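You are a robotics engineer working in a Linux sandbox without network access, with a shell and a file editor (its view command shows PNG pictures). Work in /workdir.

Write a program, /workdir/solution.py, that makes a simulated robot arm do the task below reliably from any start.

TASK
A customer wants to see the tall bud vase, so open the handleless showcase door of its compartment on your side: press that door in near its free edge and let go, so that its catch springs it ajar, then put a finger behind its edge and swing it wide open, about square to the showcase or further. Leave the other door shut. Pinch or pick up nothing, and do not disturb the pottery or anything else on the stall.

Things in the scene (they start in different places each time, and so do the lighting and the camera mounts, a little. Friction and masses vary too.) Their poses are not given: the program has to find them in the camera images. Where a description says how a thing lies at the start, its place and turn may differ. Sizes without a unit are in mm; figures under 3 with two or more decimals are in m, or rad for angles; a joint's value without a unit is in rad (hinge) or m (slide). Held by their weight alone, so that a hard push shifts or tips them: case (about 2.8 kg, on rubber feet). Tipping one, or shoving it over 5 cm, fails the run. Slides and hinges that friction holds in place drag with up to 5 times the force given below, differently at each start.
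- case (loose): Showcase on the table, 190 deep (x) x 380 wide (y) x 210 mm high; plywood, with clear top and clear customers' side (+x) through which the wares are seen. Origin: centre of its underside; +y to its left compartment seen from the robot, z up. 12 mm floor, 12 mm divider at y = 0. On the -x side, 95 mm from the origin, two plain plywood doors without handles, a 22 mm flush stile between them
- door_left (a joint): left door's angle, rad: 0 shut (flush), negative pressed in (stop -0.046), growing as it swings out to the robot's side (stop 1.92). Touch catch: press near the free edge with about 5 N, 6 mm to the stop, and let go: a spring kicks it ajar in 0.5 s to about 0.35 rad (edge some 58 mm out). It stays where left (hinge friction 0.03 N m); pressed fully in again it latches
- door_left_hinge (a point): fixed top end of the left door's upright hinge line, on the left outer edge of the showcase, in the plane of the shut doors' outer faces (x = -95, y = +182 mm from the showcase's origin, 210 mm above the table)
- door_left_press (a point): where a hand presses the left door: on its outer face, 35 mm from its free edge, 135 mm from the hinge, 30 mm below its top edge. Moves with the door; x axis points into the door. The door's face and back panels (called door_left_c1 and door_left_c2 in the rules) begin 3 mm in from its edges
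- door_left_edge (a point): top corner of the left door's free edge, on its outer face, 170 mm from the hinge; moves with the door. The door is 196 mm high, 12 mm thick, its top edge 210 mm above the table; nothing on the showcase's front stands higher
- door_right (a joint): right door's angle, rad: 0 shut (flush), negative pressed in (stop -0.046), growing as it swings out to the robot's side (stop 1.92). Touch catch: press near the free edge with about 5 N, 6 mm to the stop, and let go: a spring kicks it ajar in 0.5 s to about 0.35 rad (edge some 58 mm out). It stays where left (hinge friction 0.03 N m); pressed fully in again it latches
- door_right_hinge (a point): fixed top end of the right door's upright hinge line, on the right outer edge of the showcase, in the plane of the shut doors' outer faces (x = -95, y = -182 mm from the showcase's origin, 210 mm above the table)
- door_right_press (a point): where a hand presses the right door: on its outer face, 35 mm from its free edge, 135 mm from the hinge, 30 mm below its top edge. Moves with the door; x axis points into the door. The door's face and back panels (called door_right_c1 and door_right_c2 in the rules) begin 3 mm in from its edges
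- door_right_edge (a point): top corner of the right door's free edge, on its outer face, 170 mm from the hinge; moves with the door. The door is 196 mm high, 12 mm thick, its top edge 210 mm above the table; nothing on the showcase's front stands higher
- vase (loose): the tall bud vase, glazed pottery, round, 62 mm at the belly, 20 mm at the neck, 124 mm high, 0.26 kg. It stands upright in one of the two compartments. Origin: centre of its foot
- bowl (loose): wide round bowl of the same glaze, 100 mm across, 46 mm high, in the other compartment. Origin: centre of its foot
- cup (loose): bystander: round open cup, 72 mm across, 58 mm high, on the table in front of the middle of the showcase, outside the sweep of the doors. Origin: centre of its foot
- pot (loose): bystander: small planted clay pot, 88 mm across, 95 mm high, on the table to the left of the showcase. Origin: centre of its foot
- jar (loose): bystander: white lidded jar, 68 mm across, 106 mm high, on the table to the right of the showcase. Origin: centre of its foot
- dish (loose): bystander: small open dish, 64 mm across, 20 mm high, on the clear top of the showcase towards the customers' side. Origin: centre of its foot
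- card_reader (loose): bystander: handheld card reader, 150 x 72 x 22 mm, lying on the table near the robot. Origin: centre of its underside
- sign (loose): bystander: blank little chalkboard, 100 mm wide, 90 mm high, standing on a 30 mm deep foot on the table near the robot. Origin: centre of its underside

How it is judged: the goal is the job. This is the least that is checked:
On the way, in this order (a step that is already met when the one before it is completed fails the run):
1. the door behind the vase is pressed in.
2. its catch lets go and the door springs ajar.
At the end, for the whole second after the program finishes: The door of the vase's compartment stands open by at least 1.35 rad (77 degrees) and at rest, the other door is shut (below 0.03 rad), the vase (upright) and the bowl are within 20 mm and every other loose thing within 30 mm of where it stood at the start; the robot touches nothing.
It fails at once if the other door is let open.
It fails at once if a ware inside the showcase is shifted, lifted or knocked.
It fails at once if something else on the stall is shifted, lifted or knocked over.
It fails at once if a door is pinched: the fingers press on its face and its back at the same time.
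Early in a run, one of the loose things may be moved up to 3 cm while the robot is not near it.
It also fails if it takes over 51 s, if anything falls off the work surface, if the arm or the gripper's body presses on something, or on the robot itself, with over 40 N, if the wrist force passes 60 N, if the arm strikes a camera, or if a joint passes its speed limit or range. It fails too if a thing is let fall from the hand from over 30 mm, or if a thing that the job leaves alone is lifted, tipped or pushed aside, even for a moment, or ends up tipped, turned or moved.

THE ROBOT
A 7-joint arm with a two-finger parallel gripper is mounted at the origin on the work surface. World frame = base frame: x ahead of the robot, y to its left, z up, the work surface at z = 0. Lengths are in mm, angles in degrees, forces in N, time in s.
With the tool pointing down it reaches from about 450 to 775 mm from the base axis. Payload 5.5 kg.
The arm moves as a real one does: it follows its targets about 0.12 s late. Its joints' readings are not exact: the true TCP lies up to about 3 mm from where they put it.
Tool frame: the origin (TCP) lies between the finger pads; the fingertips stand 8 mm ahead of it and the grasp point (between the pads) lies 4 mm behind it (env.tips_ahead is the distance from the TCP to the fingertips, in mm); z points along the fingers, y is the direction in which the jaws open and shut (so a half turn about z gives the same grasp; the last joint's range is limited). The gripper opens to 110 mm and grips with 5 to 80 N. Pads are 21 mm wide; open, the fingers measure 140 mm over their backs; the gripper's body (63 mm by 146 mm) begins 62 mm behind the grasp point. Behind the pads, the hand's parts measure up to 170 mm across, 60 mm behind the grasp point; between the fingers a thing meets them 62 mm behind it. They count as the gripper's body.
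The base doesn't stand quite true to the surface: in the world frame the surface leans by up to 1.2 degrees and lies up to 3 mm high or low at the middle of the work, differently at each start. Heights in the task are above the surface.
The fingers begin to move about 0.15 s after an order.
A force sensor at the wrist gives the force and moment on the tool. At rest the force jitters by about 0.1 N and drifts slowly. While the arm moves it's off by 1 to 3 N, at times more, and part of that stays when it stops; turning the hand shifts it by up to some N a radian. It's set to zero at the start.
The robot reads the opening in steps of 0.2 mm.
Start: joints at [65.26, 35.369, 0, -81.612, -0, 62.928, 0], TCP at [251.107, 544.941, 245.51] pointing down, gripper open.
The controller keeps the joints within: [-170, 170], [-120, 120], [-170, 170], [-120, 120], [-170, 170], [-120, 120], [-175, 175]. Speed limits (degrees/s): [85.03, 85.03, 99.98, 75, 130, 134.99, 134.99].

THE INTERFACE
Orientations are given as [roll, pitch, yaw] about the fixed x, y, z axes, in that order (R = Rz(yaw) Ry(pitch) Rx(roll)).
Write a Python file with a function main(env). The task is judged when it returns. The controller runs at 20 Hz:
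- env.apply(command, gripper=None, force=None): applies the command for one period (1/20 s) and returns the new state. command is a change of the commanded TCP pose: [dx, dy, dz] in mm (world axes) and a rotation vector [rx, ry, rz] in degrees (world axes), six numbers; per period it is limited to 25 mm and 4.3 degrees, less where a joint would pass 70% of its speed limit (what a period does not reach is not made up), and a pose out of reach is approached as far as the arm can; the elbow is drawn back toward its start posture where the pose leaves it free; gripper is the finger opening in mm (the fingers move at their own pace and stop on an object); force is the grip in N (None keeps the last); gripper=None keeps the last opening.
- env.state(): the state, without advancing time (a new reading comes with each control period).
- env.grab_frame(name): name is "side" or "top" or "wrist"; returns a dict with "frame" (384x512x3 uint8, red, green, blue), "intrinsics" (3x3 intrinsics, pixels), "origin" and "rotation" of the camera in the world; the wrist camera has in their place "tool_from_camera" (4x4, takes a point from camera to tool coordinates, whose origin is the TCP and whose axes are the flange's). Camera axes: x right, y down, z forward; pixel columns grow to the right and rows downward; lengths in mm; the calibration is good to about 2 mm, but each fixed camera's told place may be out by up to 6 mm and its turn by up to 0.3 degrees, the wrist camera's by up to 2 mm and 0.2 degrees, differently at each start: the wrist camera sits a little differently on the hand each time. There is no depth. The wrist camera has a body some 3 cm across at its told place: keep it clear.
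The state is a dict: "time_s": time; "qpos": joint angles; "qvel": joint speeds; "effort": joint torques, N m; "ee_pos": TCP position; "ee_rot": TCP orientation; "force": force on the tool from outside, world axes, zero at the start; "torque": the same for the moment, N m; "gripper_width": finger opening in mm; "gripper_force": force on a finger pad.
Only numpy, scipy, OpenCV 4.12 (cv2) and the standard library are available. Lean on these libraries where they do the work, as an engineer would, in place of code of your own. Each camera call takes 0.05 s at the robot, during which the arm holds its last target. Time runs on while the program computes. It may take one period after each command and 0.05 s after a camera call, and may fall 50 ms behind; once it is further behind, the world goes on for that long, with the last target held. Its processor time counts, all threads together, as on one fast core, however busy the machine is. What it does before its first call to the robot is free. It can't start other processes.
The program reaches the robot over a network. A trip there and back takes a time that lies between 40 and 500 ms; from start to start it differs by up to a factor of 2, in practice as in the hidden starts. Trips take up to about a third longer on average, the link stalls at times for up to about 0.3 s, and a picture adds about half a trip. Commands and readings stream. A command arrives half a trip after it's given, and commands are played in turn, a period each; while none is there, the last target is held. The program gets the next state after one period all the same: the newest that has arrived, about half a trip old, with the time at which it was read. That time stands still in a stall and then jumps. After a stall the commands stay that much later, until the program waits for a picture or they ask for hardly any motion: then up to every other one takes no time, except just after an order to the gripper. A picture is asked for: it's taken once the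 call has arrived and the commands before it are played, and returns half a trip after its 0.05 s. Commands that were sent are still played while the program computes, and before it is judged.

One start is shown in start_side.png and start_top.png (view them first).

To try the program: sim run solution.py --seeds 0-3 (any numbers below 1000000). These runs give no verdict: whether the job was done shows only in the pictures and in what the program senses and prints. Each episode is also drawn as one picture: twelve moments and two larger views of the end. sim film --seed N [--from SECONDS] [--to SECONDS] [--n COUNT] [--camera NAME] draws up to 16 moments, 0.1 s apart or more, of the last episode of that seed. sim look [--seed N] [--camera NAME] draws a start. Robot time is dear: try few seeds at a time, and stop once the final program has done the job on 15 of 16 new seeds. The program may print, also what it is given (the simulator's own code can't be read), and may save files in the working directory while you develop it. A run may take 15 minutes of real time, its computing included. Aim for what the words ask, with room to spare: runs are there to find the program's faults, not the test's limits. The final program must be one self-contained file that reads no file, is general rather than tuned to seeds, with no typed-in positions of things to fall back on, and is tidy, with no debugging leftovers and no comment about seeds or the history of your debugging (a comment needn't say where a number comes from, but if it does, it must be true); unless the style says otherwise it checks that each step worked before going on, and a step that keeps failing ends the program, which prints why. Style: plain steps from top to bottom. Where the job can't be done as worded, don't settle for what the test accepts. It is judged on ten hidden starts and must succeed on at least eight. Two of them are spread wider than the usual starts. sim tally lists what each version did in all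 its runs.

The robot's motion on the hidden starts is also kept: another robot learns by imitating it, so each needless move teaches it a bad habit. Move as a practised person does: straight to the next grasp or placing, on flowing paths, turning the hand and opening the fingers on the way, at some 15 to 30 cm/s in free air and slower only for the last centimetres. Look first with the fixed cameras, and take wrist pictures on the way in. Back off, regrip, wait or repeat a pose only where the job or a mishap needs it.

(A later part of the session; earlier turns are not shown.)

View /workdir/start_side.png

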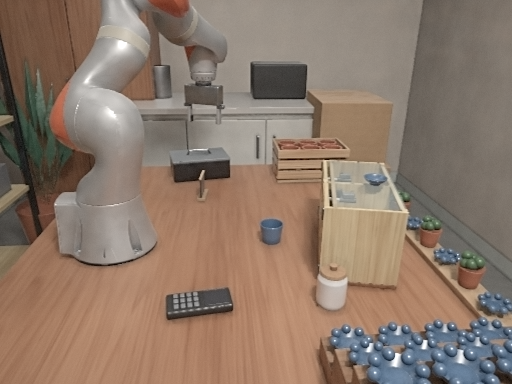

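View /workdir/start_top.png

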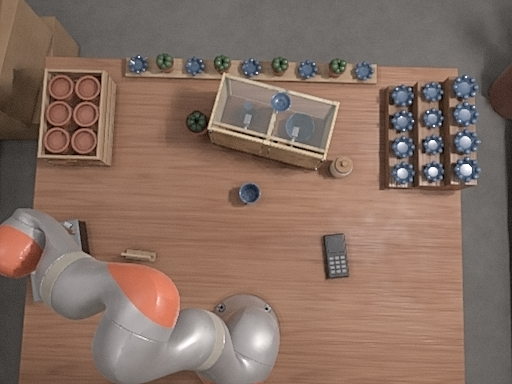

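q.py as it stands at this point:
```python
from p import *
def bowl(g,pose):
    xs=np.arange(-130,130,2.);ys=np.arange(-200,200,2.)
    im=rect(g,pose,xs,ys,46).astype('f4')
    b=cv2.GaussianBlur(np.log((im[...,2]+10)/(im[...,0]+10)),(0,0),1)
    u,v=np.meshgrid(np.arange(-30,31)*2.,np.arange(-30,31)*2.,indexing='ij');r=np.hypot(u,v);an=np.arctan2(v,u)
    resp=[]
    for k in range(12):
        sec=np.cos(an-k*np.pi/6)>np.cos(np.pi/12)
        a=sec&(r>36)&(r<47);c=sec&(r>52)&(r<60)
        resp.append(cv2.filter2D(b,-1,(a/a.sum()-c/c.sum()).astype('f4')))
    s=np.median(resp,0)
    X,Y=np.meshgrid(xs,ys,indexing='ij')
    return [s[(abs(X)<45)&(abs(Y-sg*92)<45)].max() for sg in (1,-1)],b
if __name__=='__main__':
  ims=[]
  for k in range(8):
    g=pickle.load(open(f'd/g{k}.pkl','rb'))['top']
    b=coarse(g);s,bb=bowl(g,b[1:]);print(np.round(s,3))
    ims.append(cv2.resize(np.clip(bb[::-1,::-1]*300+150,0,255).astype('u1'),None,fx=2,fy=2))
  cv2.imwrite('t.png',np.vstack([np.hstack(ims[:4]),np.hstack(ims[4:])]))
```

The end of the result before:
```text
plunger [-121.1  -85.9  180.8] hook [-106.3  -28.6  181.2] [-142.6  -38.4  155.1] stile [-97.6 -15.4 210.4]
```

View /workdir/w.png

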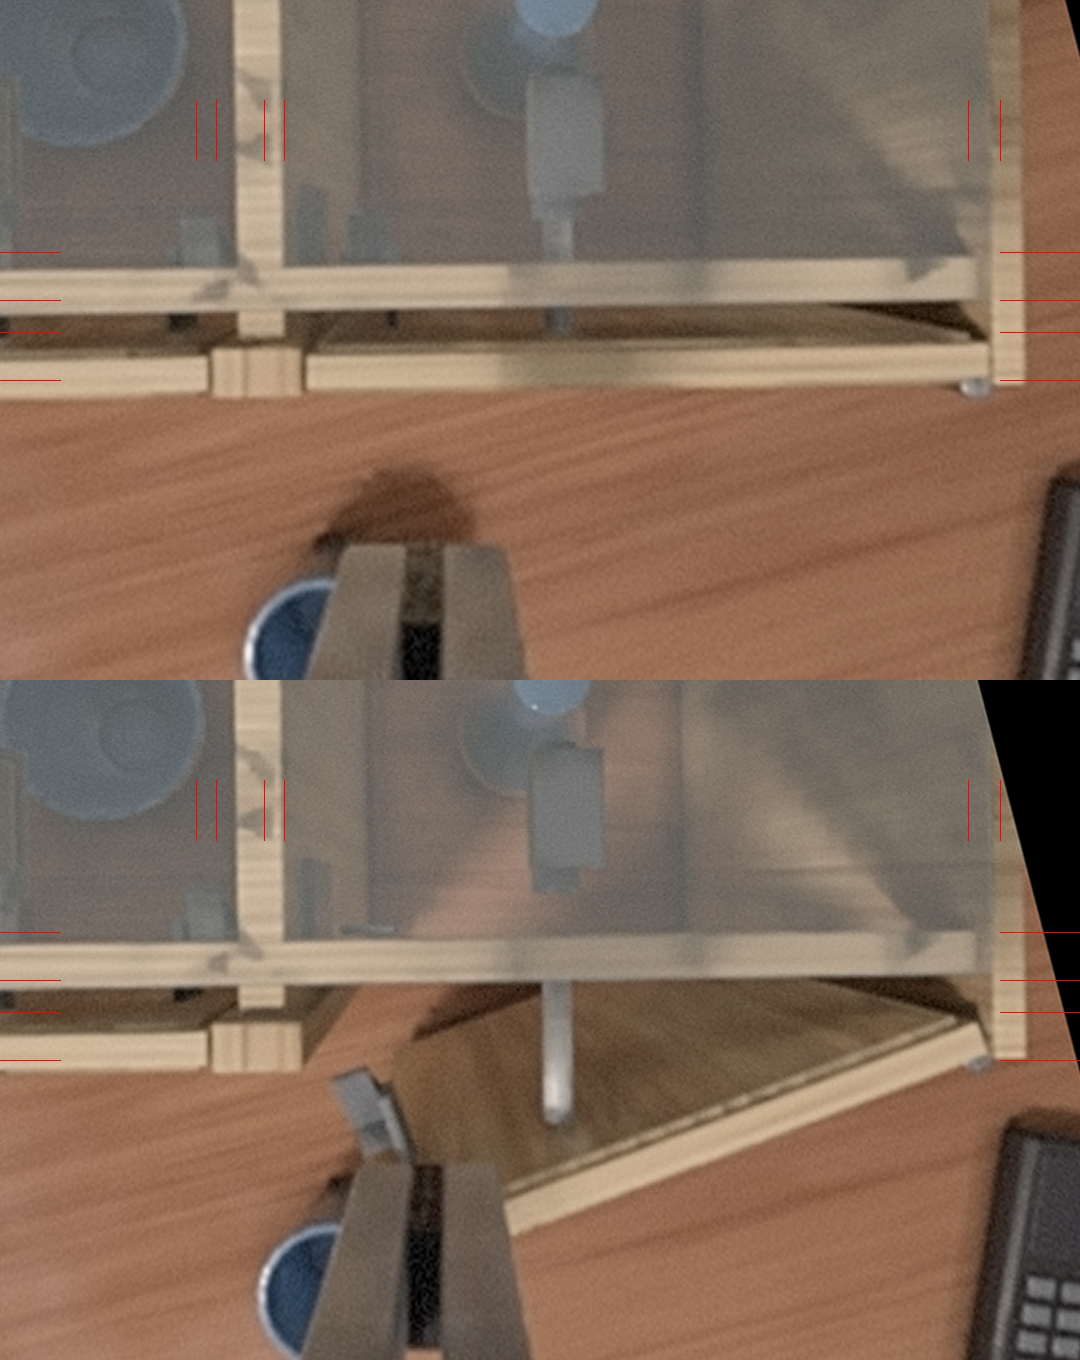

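```bash
cd /workdir; cat > solution.py <<'E'
"""Open the touch-catch door of the showcase compartment that holds the bud vase.

The shut fingers, pointing down, serve as one finger: they press the door, let it spring
ajar, drop in behind its edge and swing it open. Lengths are in mm, angles in rad.
Showcase coordinates: x away from the robot, y to the left, z up from its underside.
"side" is +1 for the left door and -1 for the right one.
"""
from typing import NamedTuple

import cv2
import numpy as np
from scipy.interpolate import BPoly
from scipy.optimize import minimize
from scipy.spatial.transform import Rotation

# Showcase
TOP = 210.0
FRONT = -95.0
HINGE_Y = 182.0
DOOR_THICKNESS = 12.0
RAIL_FRONT = -74.0            # the lid's front rail, behind the doors
PRESS_Y, PRESS_Z = 47.0, 180.0
PRESS_TRAVEL = 6.1            # from first touch to the door's stop
BOWL_RIM_Z = 46.0
# Light plywood strips seen from above: (x from, x to, y from, y to)
STRIPS = [(-74, -63, -178, 178),                            # front rail
          (-95, -84, 13, 180), (-95, -84, -180, -13),       # shut doors
          (-62, 83, -6, 6),                                 # divider
          (-95, 95, 182, 190), (-95, 95, -190, -182),       # end panels
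          (84, 95, -182, 182)]                              # back rail

# Robot
PERIOD = 0.05
FINGER_X, FINGER_Y = 10.5, 15.0   # half sizes of the shut fingers
HAND_LENGTH = 275.0               # wrist joint to TCP
WRIST_RADIUS = 435.0              # the wrist is kept this far from the base axis
SEARCH_CENTRE, SEARCH_REACH = 612.0, 300.0   # the arm's working area ahead of the base

# Plan (heights are those of the fingertips)
LOOK_Z = 265.0
CLEAR_Z = 240.0
HOOK_Z = 191.0                # above the catch's plunger and hook
HOOK_Y = 53.0                 # and between them
SWING_RADIUS = 128.0
STANDOFF = 10.0
AJAR, OPEN_GOAL, OPEN_ENOUGH = 0.18, 1.66, 1.50
TOUCH_FORCE, STOP_FORCE, CRASH_FORCE = 2.0, 10.0, 30.0
TRIES = 3


class Failure(Exception):
    """A step did not work and the program cannot go on."""


class Case(NamedTuple):
    """Pose of the showcase in the world."""
    x: float
    y: float
    z: float
    yaw: float

    @property
    def rotation(self):
        return Rotation.from_euler("z", self.yaw)

    def world(self, points):
        return np.asarray(points, float) @ self.rotation.as_matrix().T + self[:3]


def door_axes(side, angle):
    """Unit vectors along a door from its hinge, and from its face to its back."""
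    s, c = np.sin(angle), np.cos(angle)
    return np.array([-s, -side * c, 0.0]), np.array([c, -side * s, 0.0])


def grid(xs, ys, z):
    return np.stack(np.broadcast_arrays(xs[:, None], ys[None, :], z), axis=-1)


# ---------------------------------------------------------------- vision

class View:
    """A calibrated picture, as log colours that can be read at world points."""

    def __init__(self, shot, rotation, origin):
        self.image = np.log(shot["frame"].astype(np.float32) + 10)
        self.projection = np.asarray(shot["intrinsics"]) @ rotation.T
        self.origin = np.asarray(origin)

    def pixels(self, points):
        p = (points - self.origin) @ self.projection.T
        return (p[..., :2] / p[..., 2:]).astype(np.float32)

    def colours(self, points):
        """Colours at a 2-D array of points; NaN where a point is not seen."""
        return cv2.remap(self.image, self.pixels(points), None, cv2.INTER_LINEAR,
                         borderValue=(np.nan,) * 3)

    def hide(self, points):
        """Blank the outline of these points."""
        outline = cv2.convexHull(self.pixels(points).astype(np.int32))
        cv2.fillConvexPoly(self.image, outline, (np.nan,) * 3)


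def top_view(env):
    shot = env.grab_frame("top")
    rotation = Rotation.from_euler("xyz", shot["rotation"], degrees=True)
    return View(shot, rotation.as_matrix(), shot["origin"])


def wrist_view(env):
    """A wrist picture with the shut fingers and the gripper's body blanked."""
    shot = env.grab_frame("wrist")
    state = env.state()
    tool = Rotation.from_euler("xyz", state["ee_rot"], degrees=True).as_matrix()
    tcp, mount = np.asarray(state["ee_pos"]), np.asarray(shot["tool_from_camera"])
    view = View(shot, tool @ mount[:3, :3], tcp + tool @ mount[:3, 3])
    for half_x, half_y, ends in ((13, 19, (-66, 10)), (26, 90, (-100, -66))):
        box = [(x, y, z) for x in (-half_x, half_x) for y in (-half_y, half_y) for z in ends]
        view.hide(tcp + np.array(box) @ tool.T)
    return view


def search_case(view, guess, reach, turns, cell):
    """Match the pattern of light strips within reach of a guess, at the given turns."""
    xs, ys = np.arange(-110, 111, cell), np.arange(-205, 206, cell)
    pattern = np.zeros((len(xs), len(ys)), np.float32)
    for x0, x1, y0, y1 in STRIPS:
        pattern[np.outer((x0 <= xs) & (xs <= x1), (y0 <= ys) & (ys <= y1))] = 1
    pattern -= cv2.GaussianBlur(pattern, (0, 0), 9 / cell)
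    area = grid(np.arange(-110 - reach, 111 + reach, cell),
                np.arange(-205 - reach, 206 + reach, cell), TOP)
    kernel = np.ones((int(10 / cell) * 2 + 1,) * 2, np.uint8)
    found = []
    for turn in turns:
        turned = guess._replace(yaw=guess.yaw + turn)
        green = view.colours(turned.world(area))[..., 1]
        ridges = cv2.morphologyEx(np.nan_to_num(green, nan=6.0), cv2.MORPH_TOPHAT, kernel)
        ridges = np.where(np.isnan(green), 0, np.minimum(ridges, 0.35))
        _, score, _, (col, row) = cv2.minMaxLoc(cv2.matchTemplate(ridges, pattern, cv2.TM_CCORR))
        centre = turned.world([row * cell - reach, col * cell - reach, 0])
        found.append((score, Case(*centre, turned.yaw)))
    return max(found)[1]


def refine_case(view, guess, blur):
    """Fit the strips' edges. Returns the pose and the share of seen edge that fits."""
    edges, inward = [], []
    for x0, x1, y0, y1 in STRIPS:
        if x1 - x0 < y1 - y0:
            points = grid(np.array([x0, x1]), np.arange(y0 + 4, y1 - 3, 4), TOP)
            across = np.array([1.0, 0, 0])
        else:
            points = grid(np.arange(x0 + 4, x1 - 3, 2), np.array([y0, y1]), TOP).swapaxes(0, 1)
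            across = np.array([0, 1.0, 0])
        for line, sign in zip(points, (1, -1)):
            edges.append(line)
            inward.append(np.tile(sign * across, (len(line), 1)))
    edges, inward = np.vstack(edges), np.vstack(inward)
    probes = np.stack([edges + blur * inward, edges - blur * inward])

    def moved(step):
        return Case(*(np.array(guess) + step * [1, 1, 1, 0.005]))

    def contrast(step):
        inside, outside = view.colours(moved(step).world(probes))[..., 1]
        return inside - outside

    def cost(step):
        return -np.nansum(np.tanh(contrast(step) / 0.5)) + 0.05 * step[2] ** 2

    simplex = np.vstack([np.zeros(4), 2 * np.eye(4)])
    step = minimize(cost, simplex[0], method="Nelder-Mead",
                    options={"initial_simplex": simplex, "xatol": 0.05, "fatol": 0.05}).x
    fit = contrast(step)
    return moved(step), np.sum(fit > 0.05) / max(np.sum(np.isfinite(fit)), 100)


def bowl_evidence(view, case):
    """How much better a bowl-sized ring of blue glaze fits the left compartment than the right."""
    around = np.linspace(0, 2 * np.pi, 32, endpoint=False)
    circle = np.stack([np.cos(around), np.sin(around), np.zeros_like(around)], axis=-1)
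    ring = np.vstack([radius * circle for radius in (36, 43)])
    best = []
    for side in (1, -1):
        centres = grid(np.arange(-35, 36, 5), side * np.arange(55, 136, 5), BOWL_RIM_Z)
        colours = view.colours(case.world(centres.reshape(-1, 1, 3) + ring))
        blueness = np.nan_to_num(colours[..., 2] - colours[..., 0], nan=-1.0)
        best.append(np.percentile(blueness, 35, axis=1).max())
    return best[0] - best[1] if min(best) > -1 else 0.0


def door_angle(view, case, side):
    """The angle at which the door's top edge shows as a strip running from its hinge."""
    hinge = np.array([FRONT, side * HINGE_Y, TOP])
    radii = np.arange(25, 165, 3.0)[None, :, None]
    offsets = np.array([-2.5, 3, 9, 14.5])[:, None, None]   # before, on, on, behind the strip
    angles = np.arange(-0.05, 1.95, 0.01)
    scores = np.zeros(len(angles))
    for i, angle in enumerate(angles):
        along, back = door_axes(side, angle)
        c = view.colours(case.world(hinge + radii * along + offsets * back))
        front_edge, spread, back_edge = np.linalg.norm(np.diff(c, axis=0), axis=-1)
        strip = np.minimum(front_edge, back_edge) - spread
        if np.sum(np.isfinite(strip)) >= 10:
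            scores[i] = np.nanmean(np.clip(strip, -0.1, 0.3))
    if scores.max() < 0.03:
        raise Failure("the door's top edge cannot be made out in the wrist picture")
    return angles[scores.argmax()]


# ---------------------------------------------------------------- motion

def curve(*controls):
    """Points of the Bezier curve with these control points."""
    return BPoly(np.array(controls, float)[:, None, :], [0, 1])(np.linspace(0, 1, 60))


class Arm:
    """Moves the shut fingers; positions are those of the fingertips, in the world."""

    def __init__(self, env):
        self.env = env
        state = env.state()
        self.tcp = np.array(state["ee_pos"], float)
        self.rotation = Rotation.from_euler("xyz", state["ee_rot"], degrees=True)
        self.tip = self.tip_of(state)
        self.yaw = np.radians(state["ee_rot"][2] % 360 - 180)
        self.opening = 0.0

    def tip_of(self, state):
        tool = Rotation.from_euler("xyz", state["ee_rot"], degrees=True)
        return state["ee_pos"] + tool.apply([0, 0, self.env.tips_ahead])

    def step(self, tip, yaw):
        """One period. Near the base the hand leans just enough to spare the elbow's range."""
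        too_close = 15 * np.logaddexp(0, (WRIST_RADIUS - np.hypot(*tip[:2])) / 15)
        lean = np.arcsin(too_close / HAND_LENGTH)
        rotation = Rotation.from_euler("yz", [np.pi + lean, yaw])
        tcp = tip - rotation.apply([0, 0, self.env.tips_ahead])
        turn = (rotation * self.rotation.inv()).as_rotvec(degrees=True)
        state = self.env.apply(np.r_[tcp - self.tcp, turn], gripper=self.opening, force=20)
        self.tcp, self.rotation, self.tip, self.yaw = tcp, rotation, tip, yaw
        self.opening = None
        if np.linalg.norm(state["force"]) > CRASH_FORCE:
            raise Failure("the hand ran into something")
        return state

    def follow(self, path, speed, yaw):
        """Run along a path, easing in and out, and turn to yaw on the way."""
        path = np.vstack([self.tip, path])
        run = np.r_[0, np.cumsum(np.linalg.norm(np.diff(path, axis=0), axis=1))]
        pace = np.convolve(np.ones(int(run[-1] / speed / PERIOD) + 1), np.hanning(11)[1:-1])
        start_yaw = self.yaw
        for done in np.cumsum(pace) / pace.sum():
            tip = np.array([np.interp(done * run[-1], run, axis) for axis in path.T])
            self.step(tip, start_yaw + done * (yaw - start_yaw))


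# ---------------------------------------------------------------- steps

def find_case(view):
    """The showcase's rough pose, from the top camera."""
    area = Case(SEARCH_CENTRE, 0.0, 0.0, 0.0)
    case = search_case(view, area, SEARCH_REACH, np.radians(np.arange(-40, 41, 2.5)), 3.0)
    case, fit = refine_case(view, case, 3.0)
    if fit < 0.6:
        raise Failure(f"the showcase is not found in the top picture (fit {fit:.2f})")
    return case._replace(z=0.0)


def measure_case(env, case):
    """The showcase's exact pose from the wrist camera, and the picture it came from."""
    for _ in range(TRIES):
        view = wrist_view(env)
        rough = search_case(view, case, 50.0, np.radians(np.arange(-8, 9, 1)), 2.0)
        exact, fit = refine_case(view, rough, 1.5)
        if fit > 0.6:
            return exact, view
    raise Failure(f"the showcase is not found in the wrist picture (fit {fit:.2f})")


def press_door(arm, case, side, travel):
    """Come down before the door, feel for its face and push it in by travel."""
    face = np.array([FRONT - FINGER_X, side * PRESS_Y, PRESS_Z])
    above = np.r_[face[0] - 2.5 * STANDOFF, face[1], CLEAR_Z + 15]
    arm.follow(curve(arm.tip, *case.world([above, above, face - [2.5 * STANDOFF, 0, 0],
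                                           face - [STANDOFF, 0, 0]])), 160, case.yaw)
    face, inward = case.world(face), case.rotation.apply([1.0, 0, 0])
    depth = free = -STANDOFF
    touched, rest, settled = None, [], 0
    for _ in range(int(6 / PERIOD)):
        # Readings come late, so the target never leads the last free reading by more than travel.
        goal = travel + (free if touched is None else (free + touched) / 2)
        settled = settled + 1 if touched is not None and depth >= goal else 0
        if settled > 3:
            return
        depth = max(depth, min(depth + 10 * PERIOD, goal))
        state = arm.step(face + depth * inward, case.yaw)
        seen, push = (arm.tip_of(state) - face) @ inward, -state["force"] @ inward
        if seen < -STANDOFF / 2 or not rest:
            rest.append(push)
        push -= np.median(rest[-3:])
        if push > STOP_FORCE:
            return
        if push < TOUCH_FORCE:
            free, touched = seen, None
        elif touched is None:
            touched = seen
        if free > STANDOFF / 2:
            break
    raise Failure("the finger did not feel the door where it was seen")


def let_go(arm, case, side):
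    """Draw back ahead of the springing door and loop up over it, to above the gap."""
    loop = [(FRONT - 90, side * PRESS_Y, PRESS_Z), (FRONT - 85, side * HOOK_Y, CLEAR_Z + 8),
            (FRONT - 3, side * HOOK_Y, CLEAR_Z)]
    arm.follow(curve(arm.tip, *case.world(loop)), 160, case.yaw)


def behind_door(side, angle, gap=0.0):
    """Where the fingertips are when they stand a gap behind the door at this angle."""
    along, back = door_axes(side, angle)
    standoff = DOOR_THICKNESS + np.abs(back) @ [FINGER_X, FINGER_Y, 0] + gap
    return np.array([FRONT, side * HINGE_Y, HOOK_Z]) + SWING_RADIUS * along + standoff * back


def swing_door(arm, case, side, angle):
    """Drop in behind the door's edge, carry it round its hinge and lift out clear of it."""
    up = np.array([0, 0, CLEAR_Z - HOOK_Z])
    room = behind_door(side, angle)[0] + FINGER_X
    entry = behind_door(side, angle, gap=min(12.0, (RAIL_FRONT - room) / 2))
    arc = case.world([behind_door(side, a) for a in np.linspace(angle + 0.05, OPEN_GOAL, 60)])
    drop = curve(arm.tip, *case.world([entry + up / 2, entry, entry]), arc[0])
    arm.follow(np.vstack([drop, arc]), 130, case.yaw)
    away = behind_door(side, OPEN_GOAL, gap=12.0)
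    arm.follow(curve(arm.tip, *case.world([away, away + 1.3 * up])), 160, case.yaw)


def open_showcase(env):
    arm = Arm(env)

    # 1. Find the showcase from above; the vase is in the compartment without the bowl.
    view = top_view(env)
    case = find_case(view)
    bowl_left = bowl_evidence(view, case)
    side = -1 if bowl_left > 0 else 1

    # 2. Go to above that door, shutting the fingers on the way, and look from close by.
    lookout = case.world([FRONT - 28, side * PRESS_Y, LOOK_Z])
    arm.follow(curve(arm.tip, np.r_[(arm.tip + lookout)[:2] / 2, LOOK_Z], lookout), 270, case.yaw)
    case, view = measure_case(env, case)
    bowl_left += bowl_evidence(view, case)
    if abs(bowl_left) < 0.02:
        raise Failure("the vase cannot be told from the bowl")
    side = -1 if bowl_left > 0 else 1
    print(f"the vase is behind the {'left' if side > 0 else 'right'} door")

    # 3. Press the door and let go; see that it has sprung ajar.
    for attempt in range(TRIES):
        press_door(arm, case, side, PRESS_TRAVEL + 0.7 * attempt)
        let_go(arm, case, side)
        angle = door_angle(wrist_view(env), case, side)
        print(f"after the press the door stands at {angle:.2f} rad")
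        if angle > AJAR:
            break
    else:
        raise Failure("the catch does not let the door spring ajar")

    # 4. Swing it open from behind; see that it stands wide open.
    for _ in range(TRIES):
        swing_door(arm, case, side, angle)
        angle = door_angle(wrist_view(env), case, side)
        print(f"after the swing the door stands at {angle:.2f} rad")
        if angle > OPEN_ENOUGH:
            return
        over_gap = behind_door(side, angle, gap=12.0) + [0, 0, CLEAR_Z - HOOK_Z]
        arm.follow(case.world([over_gap]), 160, case.yaw)
    raise Failure("the door does not stay wide open")


def main(env):
    try:
        open_showcase(env)
    except Failure as failure:
        print(f"stopped: {failure}")
    else:
        print("done: the door is open")
E
cat > off.py <<'E'
import pickle,time,numpy as np,solution as S
class E:
    def __init__(s,f,st=None):s.f=f;s.s=st
    def grab_frame(s,n):return s.f
    def state(s):return s.s
for k in range(8):
    g=pickle.load(open(f'd/g{k}.pkl','rb'))['top'];t=time.process_time()
    v=S.top_view(E(g));c=S.find_case(v);print(np.round(c,3),S.refine_case(v,c,3.)[1].round(2),round(S.bowl_evidence(v,c),3),round(time.process_time()-t,2))
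e=pickle.load(open('d/e8.pkl','rb'));c0=S.find_case(S.top_view(E(e['top'])))
for i in (0,1,2):
  for d in ((0,0,0,0),(30,-25,0,.08)):
    t=time.process_time();c,v=S.measure_case(E(*e['pics'][i][:2]),S.Case(*(np.array(c0)+d)));print(np.round(c,3),S.refine_case(v,c,1.5)[1],S.bowl_evidence(v,c),round(time.process_time()-t,2))
c,v=S.measure_case(E(*e['pics'][1][:2]),c0)
for p in e['pics']:print(S.door_angle(S.wrist_view(E(*p[:2])),c,-1))
import cv2;cv2.imwrite('w.png',np.nan_to_num(np.exp(v.image)-10).astype('u1')[:,:,::-1])
E
python3 off.py
```

View /workdir/w.png

```text
[ 6.42492e+02 -2.41690e+01  0.00000e+00 -2.46000e-01] 0.89 0.202 0.27
[6.66104e+02 4.71620e+01 0.00000e+00 2.24000e-01] 0.95 0.149 0.26
[ 6.96006e+02  3.76730e+01  0.00000e+00 -2.07000e-01] 0.92 0.197 0.27
[6.32436e+02 3.80200e+00 0.00000e+00 4.10000e-02] 0.93 0.151 0.28
[ 6.59994e+02 -7.73820e+01  0.00000e+00 -2.13000e-01] 0.88 0.17 0.25
[ 6.24821e+02 -5.80920e+01  0.00000e+00 -1.15000e-01] 0.96 -0.171 0.26
[ 6.14143e+02  3.14440e+01  0.00000e+00 -5.90000e-02] 0.91 -0.155 0.27
[ 6.88391e+02  7.72210e+01  0.00000e+00 -1.39000e-01] 0.96 0.228 0.27
[ 6.3954e+02 -2.7629e+01  3.5400e-01 -2.4700e-01] 0.9526881720430107 0.1833615 0.09
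[ 6.39523e+02 -2.76300e+01  4.49000e-01 -2.47000e-01] 0.9526881720430107 0.1827089 0.09
[ 6.39539e+02 -2.73080e+01  3.82000e-01 -2.45000e-01] 0.9548387096774194 0.1845907 0.09
[ 6.39628e+02 -2.72050e+01  7.12000e-01 -2.45000e-01] 0.9504310344827587 0.18515167 0.09
[ 6.38634e+02 -2.61870e+01 -9.40000e-01 -2.37000e-01] 0.9427312775330396 -0.06916168 0.1
[ 6.38658e+02 -2.63090e+01 -1.06500e+00 -2.37000e-01] 0.9427312775330396 -0.06956668 0.11
0.010000000000000009
0.010000000000000009
0.020000000000000004
0.3500000000000001
0.3400000000000001
```

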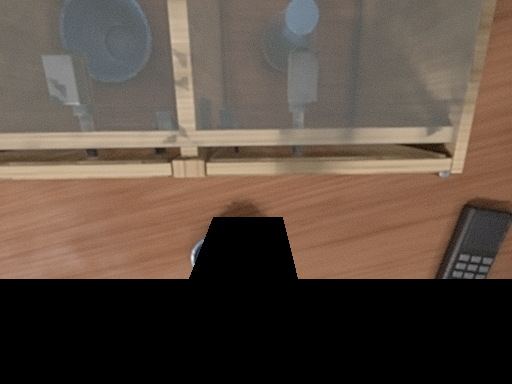

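```bash
cd /workdir; cat > mk.py <<'E'
s=open('solution.py').read().replace('def main(env):','def main0(env):')
s+='''
import pickle,os
class Rec:
    def __init__(s,e):s.e=e;s.tips_ahead=e.tips_ahead;s.log=[];s.pics=[]
    def state(s):return s.e.state()
    def apply(s,c,**k):
        r=s.e.apply(c,**k);s.log.append((np.array(c),r));return r
    def grab_frame(s,n):
        f=s.e.grab_frame(n);s.pics.append((f,s.e.state()));return f
_p=press_door;marks=[]
def press_door(arm,case,side,tr):
    a=len(arm.env.log);marks.append((a,tuple(case),side));_p(arm,case,side,tr);marks.append(len(arm.env.log))
def main(env):
    r=Rec(env)
    try:main0(r)
    finally:
        n='/workdir/d/r%d.pkl'%len(os.listdir('/workdir/d'));print(n);pickle.dump((r.log,r.pics,marks),open(n,'wb'))
'''
open('dbg.py','w').write(s)
E
cat > an.py <<'E'
import pickle,sys,numpy as np,solution as S
from scipy.spatial.transform import Rotation as Ro
def load(n):
    log,pics,marks=pickle.load(open(f'd/r{n}.pkl','rb'));c=S.Case(*marks[0][1])
    P=np.array([c.rotation.inv().apply(s['ee_pos']+Ro.from_euler('xyz',s['ee_rot'],degrees=True).apply([0,0,8])-c[:3]) for _,s in log])
    F=c.rotation.inv().apply([s['force'] for _,s in log]);T=np.array([s['time_s'] for _,s in log]);Q=np.array([s['qpos'] for _,s in log])
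    return log,pics,marks,c,P,F,T,Q
if __name__=='__main__':
  for n in sys.argv[1:]:
    log,pics,marks,c,P,F,T,Q=load(n);print(np.round(c,2),marks[1],'q4',Q[:,3].min(),[round(p[1]['time_s'],2) for p in pics])
    for i in range(marks[1]-32,len(log)):
        if i<marks[1]+10 or i%3==0:print(i,round(T[i],2),P[i].round(2),F[i].round(1))
E
python3 mk.py; sim run dbg.py --seeds 1,5; ls d
```

```text
seed 1: ran (12.07 s, 0.29 s of it while the program computed)
  peaks (forces smoothed over 0.04 s; joint_speed as a share of its limit): {'wrist_N': 6.34, 'joint_speed': 0.38}
  printed:
    the vase is behind the right door
    after the press the door stands at 0.31 rad
    after the swing the door stands at 1.63 rad
    done: the door is open
    /workdir/d/r10.pkl
seed 5: ran (11.57 s, 0.3 s of it while the program computed)
  peaks (forces smoothed over 0.04 s; joint_speed as a share of its limit): {'wrist_N': 7.67, 'joint_speed': 0.37}
  printed:
    the vase is behind the left door
    after the press the door stands at 0.35 rad
    after the swing the door stands at 1.66 rad
    done: the door is open
    /workdir/d/r9.pkl
seed 1 drawn, picture: /workdir/pics/film_11_1.png
seed 5 drawn, picture: /workdir/pics/film_11_5.png
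2 run
e8.pkl
g0.pkl
g1.pkl
g2.pkl
g3.pkl
g4.pkl
g5.pkl
g6.pkl
g7.pkl
r10.pkl
r9.pkl
```

```bash
cd /workdir; python3 an.py 9 10; sim film --seed 5 --from 3 --to 11 --n 16 --camera wrist
```

View /workdir/pics/film_11_1.png

```text
[ 6.310e+02 -6.098e+01 -1.630e+00 -1.200e-01] 101 q4 -111.18163280093657 [0.09, 3.15, 7.13, 10.26]
69 4.06 [-125.25   47.02  199.14] [ 1.9 -0.3  0.2]
70 4.11 [-123.7    47.02  192.87] [ 1.2 -0.2 -0.9]
71 4.16 [-121.89   47.01  187.71] [ 1.6 -0.5 -1.9]
72 4.2 [-120.26   46.98  184.53] [ 1.9 -0.6 -1.3]
73 4.26 [-118.15   46.98  181.87] [ 2.7  0.3 -0.8]
74 4.31 [-116.88   46.98  180.76] [ 2.1 -0.6 -0.3]
75 4.36 [-116.1    46.98  180.29] [ 2.2 -0.3  0.1]
76 4.41 [-115.54   46.98  180.1 ] [ 2.1 -0.1  0.2]
77 4.46 [-115.03   46.99  180.04] [1.9 0.1 0.3]
78 4.5 [-114.58   46.99  180.01] [ 2.  -0.2 -0. ]
79 4.55 [-114.08   46.99  180.  ] [ 1.9 -0.5  0.2]
80 4.61 [-113.48   47.    180.  ] [ 2.  -0.4 -0.1]
81 4.65 [-113.06   47.    180.  ] [ 2.1 -0.4 -0.1]
82 4.7 [-112.57   47.    179.99] [ 1.9 -0.6  0.2]
83 4.76 [-111.97   47.    180.01] [ 2.1 -0.2  0. ]
84 4.81 [-111.47   47.    180.  ] [ 1.8 -0.4 -0.2]
85 4.85 [-111.06   47.    180.  ] [ 1.7 -0.3 -0.1]
86 4.91 [-110.48   47.    180.  ] [ 1.7 -0.4 -0.4]
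87 4.96 [-109.98   47.    180.  ] [ 1.7 -0.4 -0.2]
88 5.0 [-109.56   47.    180.  ] [ 1.7 -0.3 -0.1]
89 5.06 [-109.15   47.    179.98] [-3.4 -0.5  3.6]
90 5.1 [-108.88   46.99  179.97] [-4.1 -0.2  4.1]
91 5.16 [-108.35   47.    179.97] [-4.  -0.8  4.4]
92 5.21 [-107.87   46.99  179.96] [-4.4 -0.9  4.4]
93 5.26 [-107.38   47.    179.96] [-4.2 -0.8  4.1]
94 5.31 [-106.89   47.01  179.96] [-4.2 -0.9  3.8]
95 5.36 [-106.39   47.01  179.96] [-4.6 -0.2  3.9]
96 5.41 [-105.89   47.03  179.95] [-4.2 -0.1  3.8]
97 5.46 [-105.39   47.04  179.96] [-4.3  0.2  3.5]
98 5.51 [-104.88   47.05  179.96] [-4.6 -0.2  3.8]
99 5.56 [-104.42   47.07  179.95] [-4.2  0.1  3.8]
100 5.61 [-104.04   47.08  179.95] [-4.5  0.3  3.3]
101 5.66 [-103.83   47.08  179.95] [-4.4  0.3  3.6]
102 5.7 [-103.74   47.09  179.95] [-4.2  0.5  3.5]
103 5.76 [-103.69   47.08  179.96] [-4.3  0.4  3.6]
104 5.81 [-103.74   47.1   179.96] [-2.7  0.4  3.1]
105 5.86 [-104.04   47.1   179.97] [-1.2  0.4  2.5]
106 5.91 [-105.11   47.08  179.96] [-0.5  0.4  1.7]
107 5.95 [-106.69   47.06  180.01] [ 0.5 -0.3 -0.1]
108 6.01 [-110.52   47.03  180.16] [ 1.7 -0.8 -2.1]
109 6.06 [-115.26   47.1   180.57] [ 2.6 -0.5 -1.3]
110 6.11 [-121.18   47.15  181.42] [ 2.9 -0.3 -1.1]
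111 6.15 [-126.78   47.23  182.56] [ 2.1 -0.1 -1.1]
114 6.31 [-148.81   48.08  192.  ] [ 0.4 -0.4 -1.9]
117 6.46 [-159.84   49.82  210.58] [-0.2 -0.6 -0.6]
120 6.61 [-149.89   51.63  229.24] [ 0.9 -0.   0.3]
123 6.76 [-129.05   52.63  238.37] [ 1.7 -1.6  0.5]
126 6.9 [-110.06   52.95  240.37] [ 3.2 -0.2 -0.6]
129 7.23 [-98.08  52.99 239.98] [ 1.8 -0.7 -0.3]
132 7.38 [-98.16  52.79 238.78] [ 2.3 -0.6  0.8]
135 7.53 [-99.27  51.51 230.54] [ 2.1 -0.4  1.3]
138 7.68 [-101.15   49.73  213.96] [ 1.3 -0.6 -0. ]
141 7.83 [-106.47   49.86  196.43] [ 3.4 -1.3 -2.5]
144 7.98 [-121.47   53.62  191.45] [ 4.2 -0.2  1. ]
147 8.13 [-140.85   59.42  191.09] [ 3.9 -0.1  0.1]
150 8.28 [-158.54   67.41  191.07] [ 3.4 -0.7 -0.2]
153 8.43 [-173.98   77.36  191.07] [ 3.8 -1.  -1.2]
156 8.58 [-188.9    90.49  191.06] [ 4.2 -0.4  0.2]
159 8.73 [-201.06  105.08  191.05] [ 4.4 -1.2 -0.2]
162 8.88 [-211.05  121.69  191.06] [ 3.  -1.1  0.8]
165 9.03 [-218.49  139.54  191.03] [ 2.8 -1.5  0. ]
168 9.18 [-222.79  155.11  191.03] [ 2.6 -0.3  0.6]
171 9.32 [-224.61  163.82  191.01] [ 3.3 -0.3  0.5]
174 9.48 [-224.95  165.06  191.05] [ 2.  -0.4 -0.2]
177 9.63 [-225.47  161.26  194.55] [ 2.1 -0.4 -1.4]
180 9.78 [-225.8   156.72  208.67] [ 2.4 -1.4 -0.7]
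183 9.93 [-225.88  154.39  230.94] [ 1.8 -0.2  0.3]
186 10.08 [-225.88  153.82  247.72] [ 1.9 -1.   1.5]
[6.7404e+02 3.6480e+01 2.3000e-01 2.2000e-01] 111 q4 -102.52267914829314 [0.1, 3.31, 7.58, 10.76]
79 4.51 [-115.64  -46.97  180.12] [-2.4  0.1 -0.1]
80 4.56 [-115.1   -46.99  180.05] [-2.3  0.2 -0. ]
81 4.61 [-114.58  -47.    180.02] [-2.4  0.1 -0.1]
82 4.66 [-114.07  -47.    180.  ] [-2.4 -0.1 -0.2]
83 4.71 [-113.57  -47.    180.  ] [-2.4 -0.3 -0.1]
84 4.76 [-113.06  -47.    180.  ] [-2.3 -0.1  0. ]
85 4.81 [-112.56  -47.    180.01] [-2.5  0.2  0.2]
86 4.86 [-112.06  -47.    180.  ] [-2.3  0.3  0.2]
87 4.91 [-111.56  -46.99  180.01] [-2.6  0.2  0. ]
88 4.96 [-111.06  -47.    180.  ] [-2.9 -0.   0. ]
89 5.0 [-110.65  -47.    180.  ] [-2.7 -0.2  0.2]
90 5.06 [-110.07  -46.99  180.  ] [-2.6  0.2  0.3]
91 5.11 [-109.56  -47.    180.  ] [-2.3  0.1  0.2]
92 5.16 [-109.07  -47.    180.  ] [-2.4 -0.1  0.1]
93 5.21 [-108.56  -47.    180.  ] [-2.3  0.1  0.2]
94 5.26 [-108.06  -47.    180.  ] [-2.5  0.5 -0.1]
95 5.31 [-107.56  -47.    180.01] [-2.6  0.3  0.1]
96 5.36 [-107.07  -47.    180.  ] [-2.5  0.2  0.1]
97 5.41 [-106.56  -46.99  180.  ] [-2.6 -0.  -0.1]
98 5.46 [-106.14  -46.99  179.99] [-6.   0.2  1.8]
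99 5.51 [-105.82  -46.99  179.97] [-7.5  0.4  3.3]
100 5.56 [-105.39  -46.99  179.97] [-7.5  0.5  3.2]
101 5.61 [-104.91  -46.98  179.96] [-8.1  0.6  3.1]
102 5.66 [-104.43  -46.98  179.96] [-8.3  0.7  3.1]
103 5.71 [-103.93  -46.98  179.96] [-8.3  0.6  2.6]
104 5.76 [-103.44  -46.99  179.95] [-8.3  0.7  2.7]
105 5.81 [-102.95  -46.99  179.94] [-8.5  0.4  2.5]
106 5.86 [-102.45  -47.    179.93] [-7.9  0.1  2.3]
107 5.91 [-101.94  -47.    179.94] [-8.   0.5  1.9]
108 5.95 [-101.55  -47.01  179.93] [-8.6  0.5  2. ]
109 6.0 [-101.13  -47.01  179.93] [-8.8 -0.1  2.4]
110 6.05 [-100.86  -47.02  179.92] [-8.1  0.1  2.3]
111 6.11 [-100.73  -47.02  179.93] [-8.4  0.2  2.3]
112 6.16 [-100.69  -47.02  179.92] [-8.  -0.   2.1]
113 6.2 [-100.69  -47.03  179.93] [-7.6  0.2  2.1]
114 6.26 [-100.97  -47.03  179.94] [-6.5  0.1  1.5]
115 6.31 [-101.88  -47.01  179.91] [-5.5 -0.1  1.3]
116 6.35 [-103.25  -47.    179.95] [-4.8  0.   0. ]
117 6.41 [-106.64  -47.    180.07] [-3.2  0.2 -1. ]
118 6.46 [-111.    -47.04  180.35] [-2.8 -0.3 -2. ]
119 6.5 [-115.56  -47.09  180.86] [-2.4 -0.7 -1.7]
120 6.56 [-122.98  -47.23  182.11] [-2.7  0.2 -1.1]
123 6.71 [-143.66  -47.88  189.38] [-4.3 -0.9 -0.1]
126 6.86 [-158.43  -49.33  205.12] [-4.2  0.9 -0.7]
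129 7.01 [-154.53  -51.24  224.79] [-4.5 -0.1  0.8]
132 7.16 [-136.3   -52.45  236.42] [-3.   1.3  0.7]
135 7.31 [-115.35  -52.93  240.23] [-2.1 -0.2  0.7]
138 7.45 [-102.31  -52.96  240.25] [-1.   0.2  0.4]
141 7.72 [-98.02 -52.99 239.93] [-2.2  0.   0.1]
144 7.88 [-97.86 -52.57 237.47] [-2.4 -0.   1. ]
147 8.03 [-97.59 -50.97 226.56] [-2.7  0.7  0.9]
150 8.18 [-97.78 -49.48 209.84] [-2.   0.2  0.3]
153 8.33 [-105.43  -50.3   193.68] [-1.6  0.4 -1.8]
156 8.48 [-122.71  -54.15  191.18] [-1.1  0.4 -0.5]
159 8.62 [-140.1   -59.15  191.06] [-1.2  0.8 -0.1]
162 8.78 [-158.64  -67.42  191.05] [-1.5  0.4 -0.3]
165 8.93 [-174.79  -77.91  191.04] [-2.4  0.9 -0.8]
168 9.08 [-189.17  -90.71  191.03] [-1.8  0.2 -0.1]
171 9.23 [-201.45 -105.54  191.03] [-1.6  0.7  0.4]
174 9.38 [-211.36 -122.03  191.03] [-3.   0.7 -0.1]
177 9.52 [-218.34 -138.77  191.02] [-2.7  0.7 -0.3]
180 9.68 [-223.05 -155.97  191.02] [-2.1 -0.7  0.1]
183 9.83 [-224.71 -164.09  191.  ] [-2.1 -0.3  0.1]
186 9.98 [-224.99 -165.17  191.04] [-2.4 -0.2 -0.4]
189 10.13 [-225.46 -161.24  194.54] [-2.2 -0.1 -1.4]
192 10.28 [-225.81 -156.51  209.77] [-1.7 -0.4 -0.5]
195 10.43 [-225.89 -154.39  230.96] [-2.3  0.3  1.3]
198 10.58 [-225.91 -153.88  247.08] [-2.4  0.3  0.9]
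picture: /workdir/pics/part_0_5.png
```

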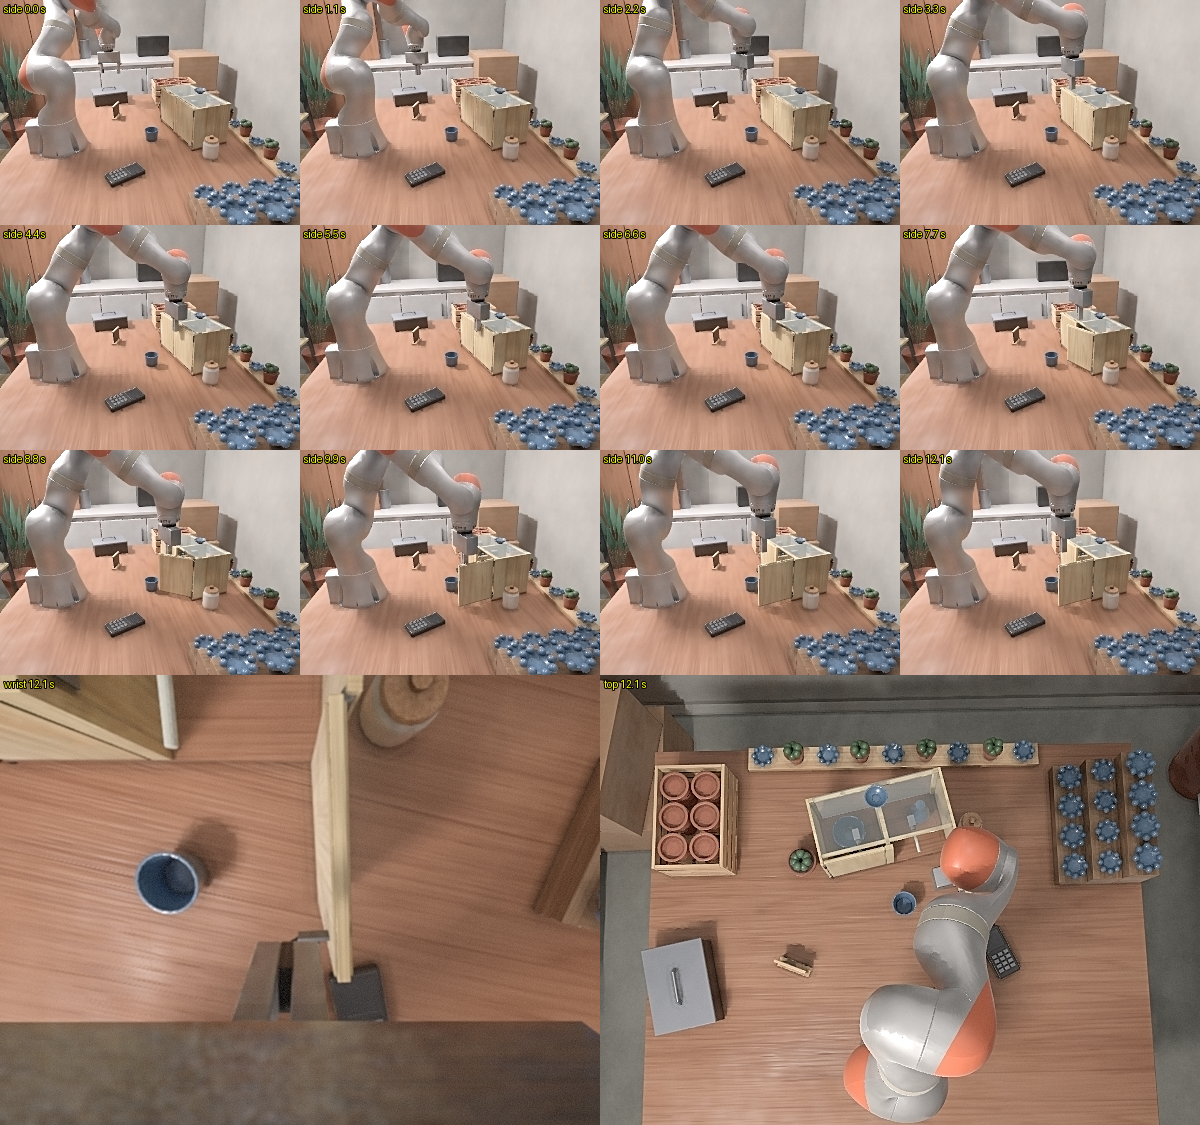

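```bash
cd /workdir; python3 - <<'E'
s=open('solution.py').read()
def R(a,b):
    global s
    assert s.count(a)==1,a
    s=s.replace(a,b)
R("PRESS_TRAVEL = 6.1            # from first touch to the door's stop","PRESS_TRAVEL = 6.4            # from first touch to the door's stop, with the arm's give")
R("STANDOFF = 10.0\n","STANDOFF = 13.0               # the slow approach starts this far from the door's face\nFEEL_RANGE = 8.0              # the face is felt for within this of where it was seen\nFEEL_SPEED = 12.0\n")
R("AJAR, OPEN_GOAL, OPEN_ENOUGH = 0.18, 1.66, 1.50","SHUT, AJAR, OPEN_ENOUGH, OPEN_GOAL = 0.06, 0.18, 1.50, 1.66")
R("""    above = np.r_[face[0] - 2.5 * STANDOFF, face[1], CLEAR_Z + 15]
    arm.follow(curve(arm.tip, *case.world([above, above, face - [2.5 * STANDOFF, 0, 0],
                                           face - [STANDOFF, 0, 0]])), 160, case.yaw)
""","""    before = face - [2 * STANDOFF, 0, 0]
    above = np.r_[before[:2], CLEAR_Z + 15]
    descent = case.world([above, above, before, face - [STANDOFF, 0, 0]])
    arm.follow(curve(arm.tip, *descent), 160, case.yaw)
""")
R("depth + 10 * PERIOD","depth + FEEL_SPEED * PERIOD")
R("seen < -STANDOFF / 2 or","seen < -FEEL_RANGE or")
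R("free > STANDOFF / 2:","free > FEEL_RANGE:")
R("""        if angle > AJAR:
            break""","""        if angle > SHUT:
            break""")
R("""    for _ in range(TRIES):
        swing_door(arm, case, side, angle)
""","""    for attempt in range(TRIES):
        if angle < AJAR:
            raise Failure("there is no room for a finger behind the door")
        if attempt:
            over_gap = behind_door(side, angle, gap=12.0) + [0, 0, CLEAR_Z - HOOK_Z]
            arm.follow(case.world([over_gap]), 160, case.yaw)
        swing_door(arm, case, side, angle)
""")
R("""            return
        over_gap = behind_door(side, angle, gap=12.0) + [0, 0, CLEAR_Z - HOOK_Z]
        arm.follow(case.world([over_gap]), 160, case.yaw)
""","""            return
""")
R("FRONT - 28, side","FRONT - 30, side")
R("Lengths are in mm, angles in rad.","Units: mm, rad, N, s.")
open('solution.py','w').write(s)
E
python3 mk.py; sim run dbg.py --seeds 3,6,7
```

View /workdir/pics/part_0_5.png

```text
seed 3: ran (12.17 s, 0.34 s of it while the program computed)
  peaks (forces smoothed over 0.04 s; joint_speed as a share of its limit): {'wrist_N': 7.24, 'joint_speed': 0.39}
  printed:
    the vase is behind the right door
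    after the press the door stands at 0.32 rad
    after the swing the door stands at 1.63 rad
    done: the door is open
    /workdir/d/r13.pkl
seed 6: ran (11.97 s, 0.35 s of it while the program computed)
  peaks (forces smoothed over 0.04 s; joint_speed as a share of its limit): {'wrist_N': 6.47, 'joint_speed': 0.35}
  printed:
    the vase is behind the left door
    after the press the door stands at 0.37 rad
    after the swing the door stands at 1.67 rad
    done: the door is open
    /workdir/d/r12.pkl
seed 7: ran (11.72 s, 0.31 s of it while the program computed)
  peaks (forces smoothed over 0.04 s; joint_speed as a share of its limit): {'wrist_N': 8.05, 'joint_speed': 0.39}
  printed:
    the vase is behind the right door
    after the press the door stands at 0.33 rad
    after the swing the door stands at 1.66 rad
    done: the door is open
    /workdir/d/r11.pkl
seed 3 drawn, picture: /workdir/pics/film_14_3.png
seed 6 drawn, picture: /workdir/pics/film_14_6.png
seed 7 drawn, picture: /workdir/pics/film_14_7.png
3 run
```

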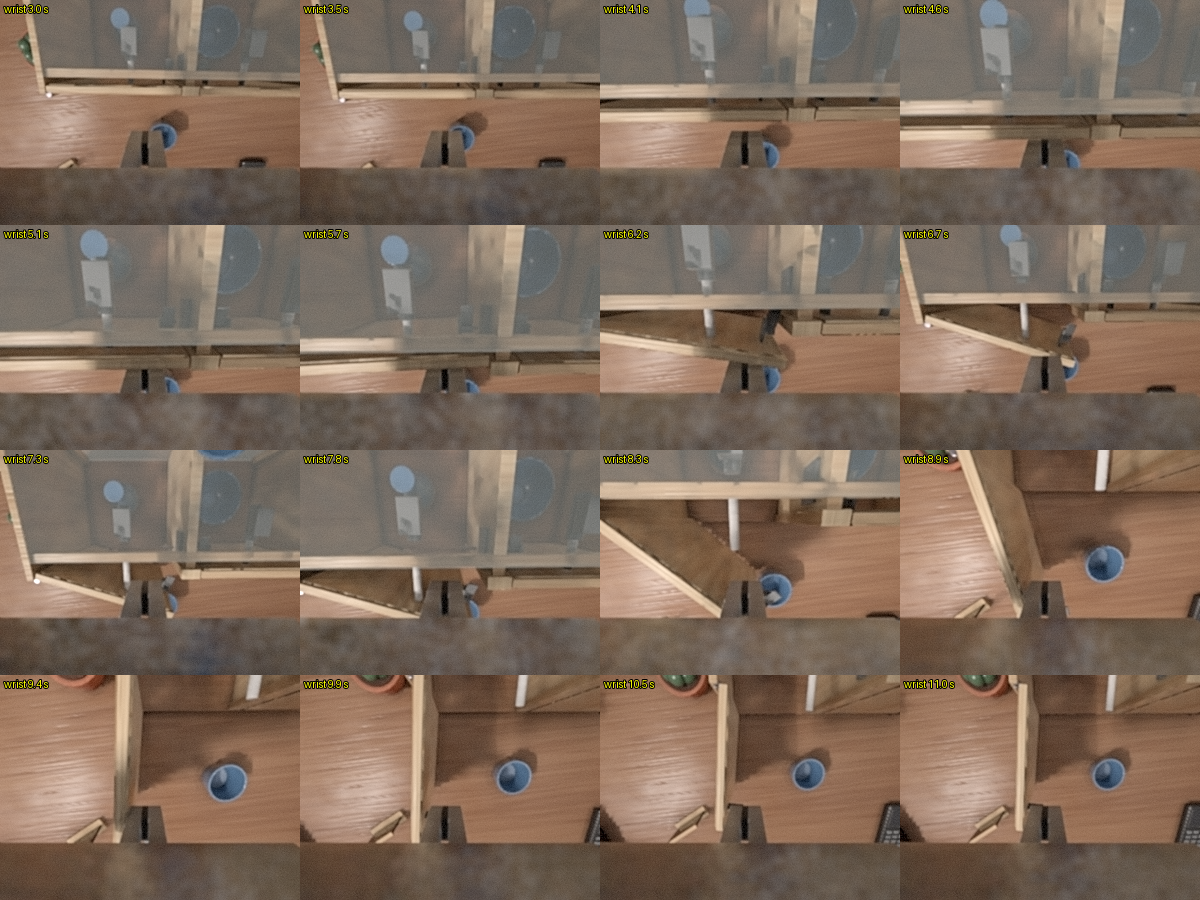

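```bash
cd /workdir; cat > off2.py <<'E'
import pickle,numpy as np,solution as S,an,re
class E:
    def __init__(s,f,st=None):s.f=f;s.s=st
    def grab_frame(s,n):return s.f
    def state(s):return s.s
src=open('solution.py').read().replace("return angles[scores.argmax()]","a=angles[scores.argmax()];return np.round([a,scores.max(),scores[abs(angles-a)>.2].max()],2)")
N={};exec(src,N)
rng=np.random.default_rng(0)
def gain(f,g):
    f=dict(f);f['frame']=np.clip(f['frame']*g+rng.normal(0,3,f['frame'].shape),0,255).astype('u1');return f
for n in range(9,14):
    log,pics,marks,c,P,F,T,Q=an.load(n);side=marks[0][2]
    a,b=marks[0][0],marks[1];i=a+np.argmax((P[a:,2]<181)&(P[a:,0]>-117));f0=np.median(F[i:i+3,0]);j=i+np.argmax(f0-F[i:,0]>2)
    print(n,'contact',P[j,0].round(1),'travel',(P[j:b+10,0].max()-(P[j,0]+P[j-1,0])/2).round(2),'peak',(f0-F[j:b+10,0].min()).round(1),'q4',Q[:,3].min().round())
    for g in (1,.5,1.35):
        v=S.top_view(E(gain(pics[0][0],g)));c0=S.find_case(v)
        sh=np.r_[rng.choice([-22,22],2),0,0]
        c1,w=S.measure_case(E(gain(pics[1][0],g),pics[1][1]),S.Case(*(np.array(c0)+sh)))
        print('  ',g,S.refine_case(v,c0,3.)[1].round(2),S.refine_case(w,c1,1.5)[1].round(2),np.round(np.array(c1)-c,2),round(S.bowl_evidence(v,c0),2),round(S.bowl_evidence(w,c1),2),[N['door_angle'](S.wrist_view(E(gain(p[0],g),p[1])),c,side) for p in pics[2:]])
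E
python3 off2.py; sim tally
```

```text
9 contact -109.1 travel 5.67 peak 6.7 q4 -111.0
   1 0.96 0.96 [ 0.   -0.01 -0.02 -0.  ] -0.17 -0.16 [array([0.35, 0.13, 0.02]), array([1.66, 0.3 , 0.04])]
   0.5 0.96 0.96 [ 0.01 -0.57  0.82 -0.  ] -0.14 -0.13 [array([0.35, 0.12, 0.02]), array([1.66, 0.3 , 0.03])]
   1.35 0.96 0.96 [0.03 0.03 0.09 0.  ] -0.16 -0.17 [array([0.35, 0.12, 0.03]), array([1.66, 0.3 , 0.05])]
10 contact -106.1 travel 5.66 peak 6.4 q4 -103.0
   1 0.95 0.98 [ 0.15 -3.13 -4.08  0.  ] 0.14 0.11 [array([0.31, 0.28, 0.  ]), array([1.63, 0.19, 0.01])]
   0.5 0.95 0.98 [ 0.31 -2.99 -3.63 -0.  ] 0.12 0.1 [array([0.31, 0.27, 0.  ]), array([1.63, 0.18, 0.01])]
   1.35 0.94 0.98 [ 0.22 -3.18 -3.94  0.  ] 0.15 0.12 [array([0.31, 0.28, 0.01]), array([1.63, 0.18, 0.  ])]
11 contact -108.0 travel 5.95 peak 7.0 q4 -110.0
   1 0.96 0.96 [-0.08 -0.19 -0.32  0.  ] 0.22 0.27 [array([0.31, 0.04, 0.03]), array([1.66, 0.21, 0.01])]
   0.5 0.95 0.96 [-0.07 -0.27 -0.3   0.  ] 0.2 0.24 [array([0.33, 0.04, 0.03]), array([1.66, 0.18, 0.  ])]
   1.35 0.95 0.97 [-0.03 -0.2  -0.33  0.  ] 0.22 0.26 [array([0.33, 0.05, 0.02]), array([1.66, 0.18, 0.01])]
12 contact -106.9 travel 5.91 peak 6.0 q4 -110.0
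   1 0.91 0.97 [ 0.1   0.12 -0.25 -0.  ] -0.14 -0.16 [array([0.37, 0.13, 0.04]), array([1.67, 0.3 , 0.  ])]
   0.5 0.91 0.97 [ 0.13 -0.57  0.93  0.  ] -0.12 -0.12 [array([0.37, 0.12, 0.05]), array([1.67, 0.29, 0.01])]
   1.35 0.92 0.97 [-0.04  0.1  -0.24 -0.  ] -0.15 -0.19 [array([0.37, 0.13, 0.03]), array([1.67, 0.3 , 0.01])]
13 contact -107.5 travel 6.02 peak 6.2 q4 -111.0
   1 0.93 0.95 [-0.02 -0.09 -0.03  0.  ] 0.14 0.16 [array([0.32, 0.11, 0.02]), array([1.63, 0.06, 0.  ])]
   0.5 0.93 0.94 [-0.08 -0.06 -0.08 -0.  ] 0.12 0.13 [array([0.32, 0.09, 0.02]), array([1.63, 0.05, 0.  ])]
   1.35 0.93 0.95 [-0.01 -0.05 -0.08 -0.  ] 0.15 0.15 [array([0.32, 0.11, 0.01]), array([1.63, 0.05, 0.  ])]
version 1, grab.py: 8 runs, on seeds 0-7; peak wrist force 0 N, highest fall 0 mm, largest shift of a thing to be left alone 0 mm
version 2, ex.py: 1 runs, on seeds 0; peak wrist force 18 N, highest fall 0 mm, largest shift of a thing to be left alone 0 mm
version 3, dbg.py: 2 runs, on seeds 1,5; peak wrist force 8 N, highest fall 0 mm, largest shift of a thing to be left alone 0 mm
version 4, dbg.py: 3 runs, on seeds 3,6-7; peak wrist force 8 N, highest fall 0 mm, largest shift of a thing to be left alone 0 mm
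The program as it stands hasn't run.
```

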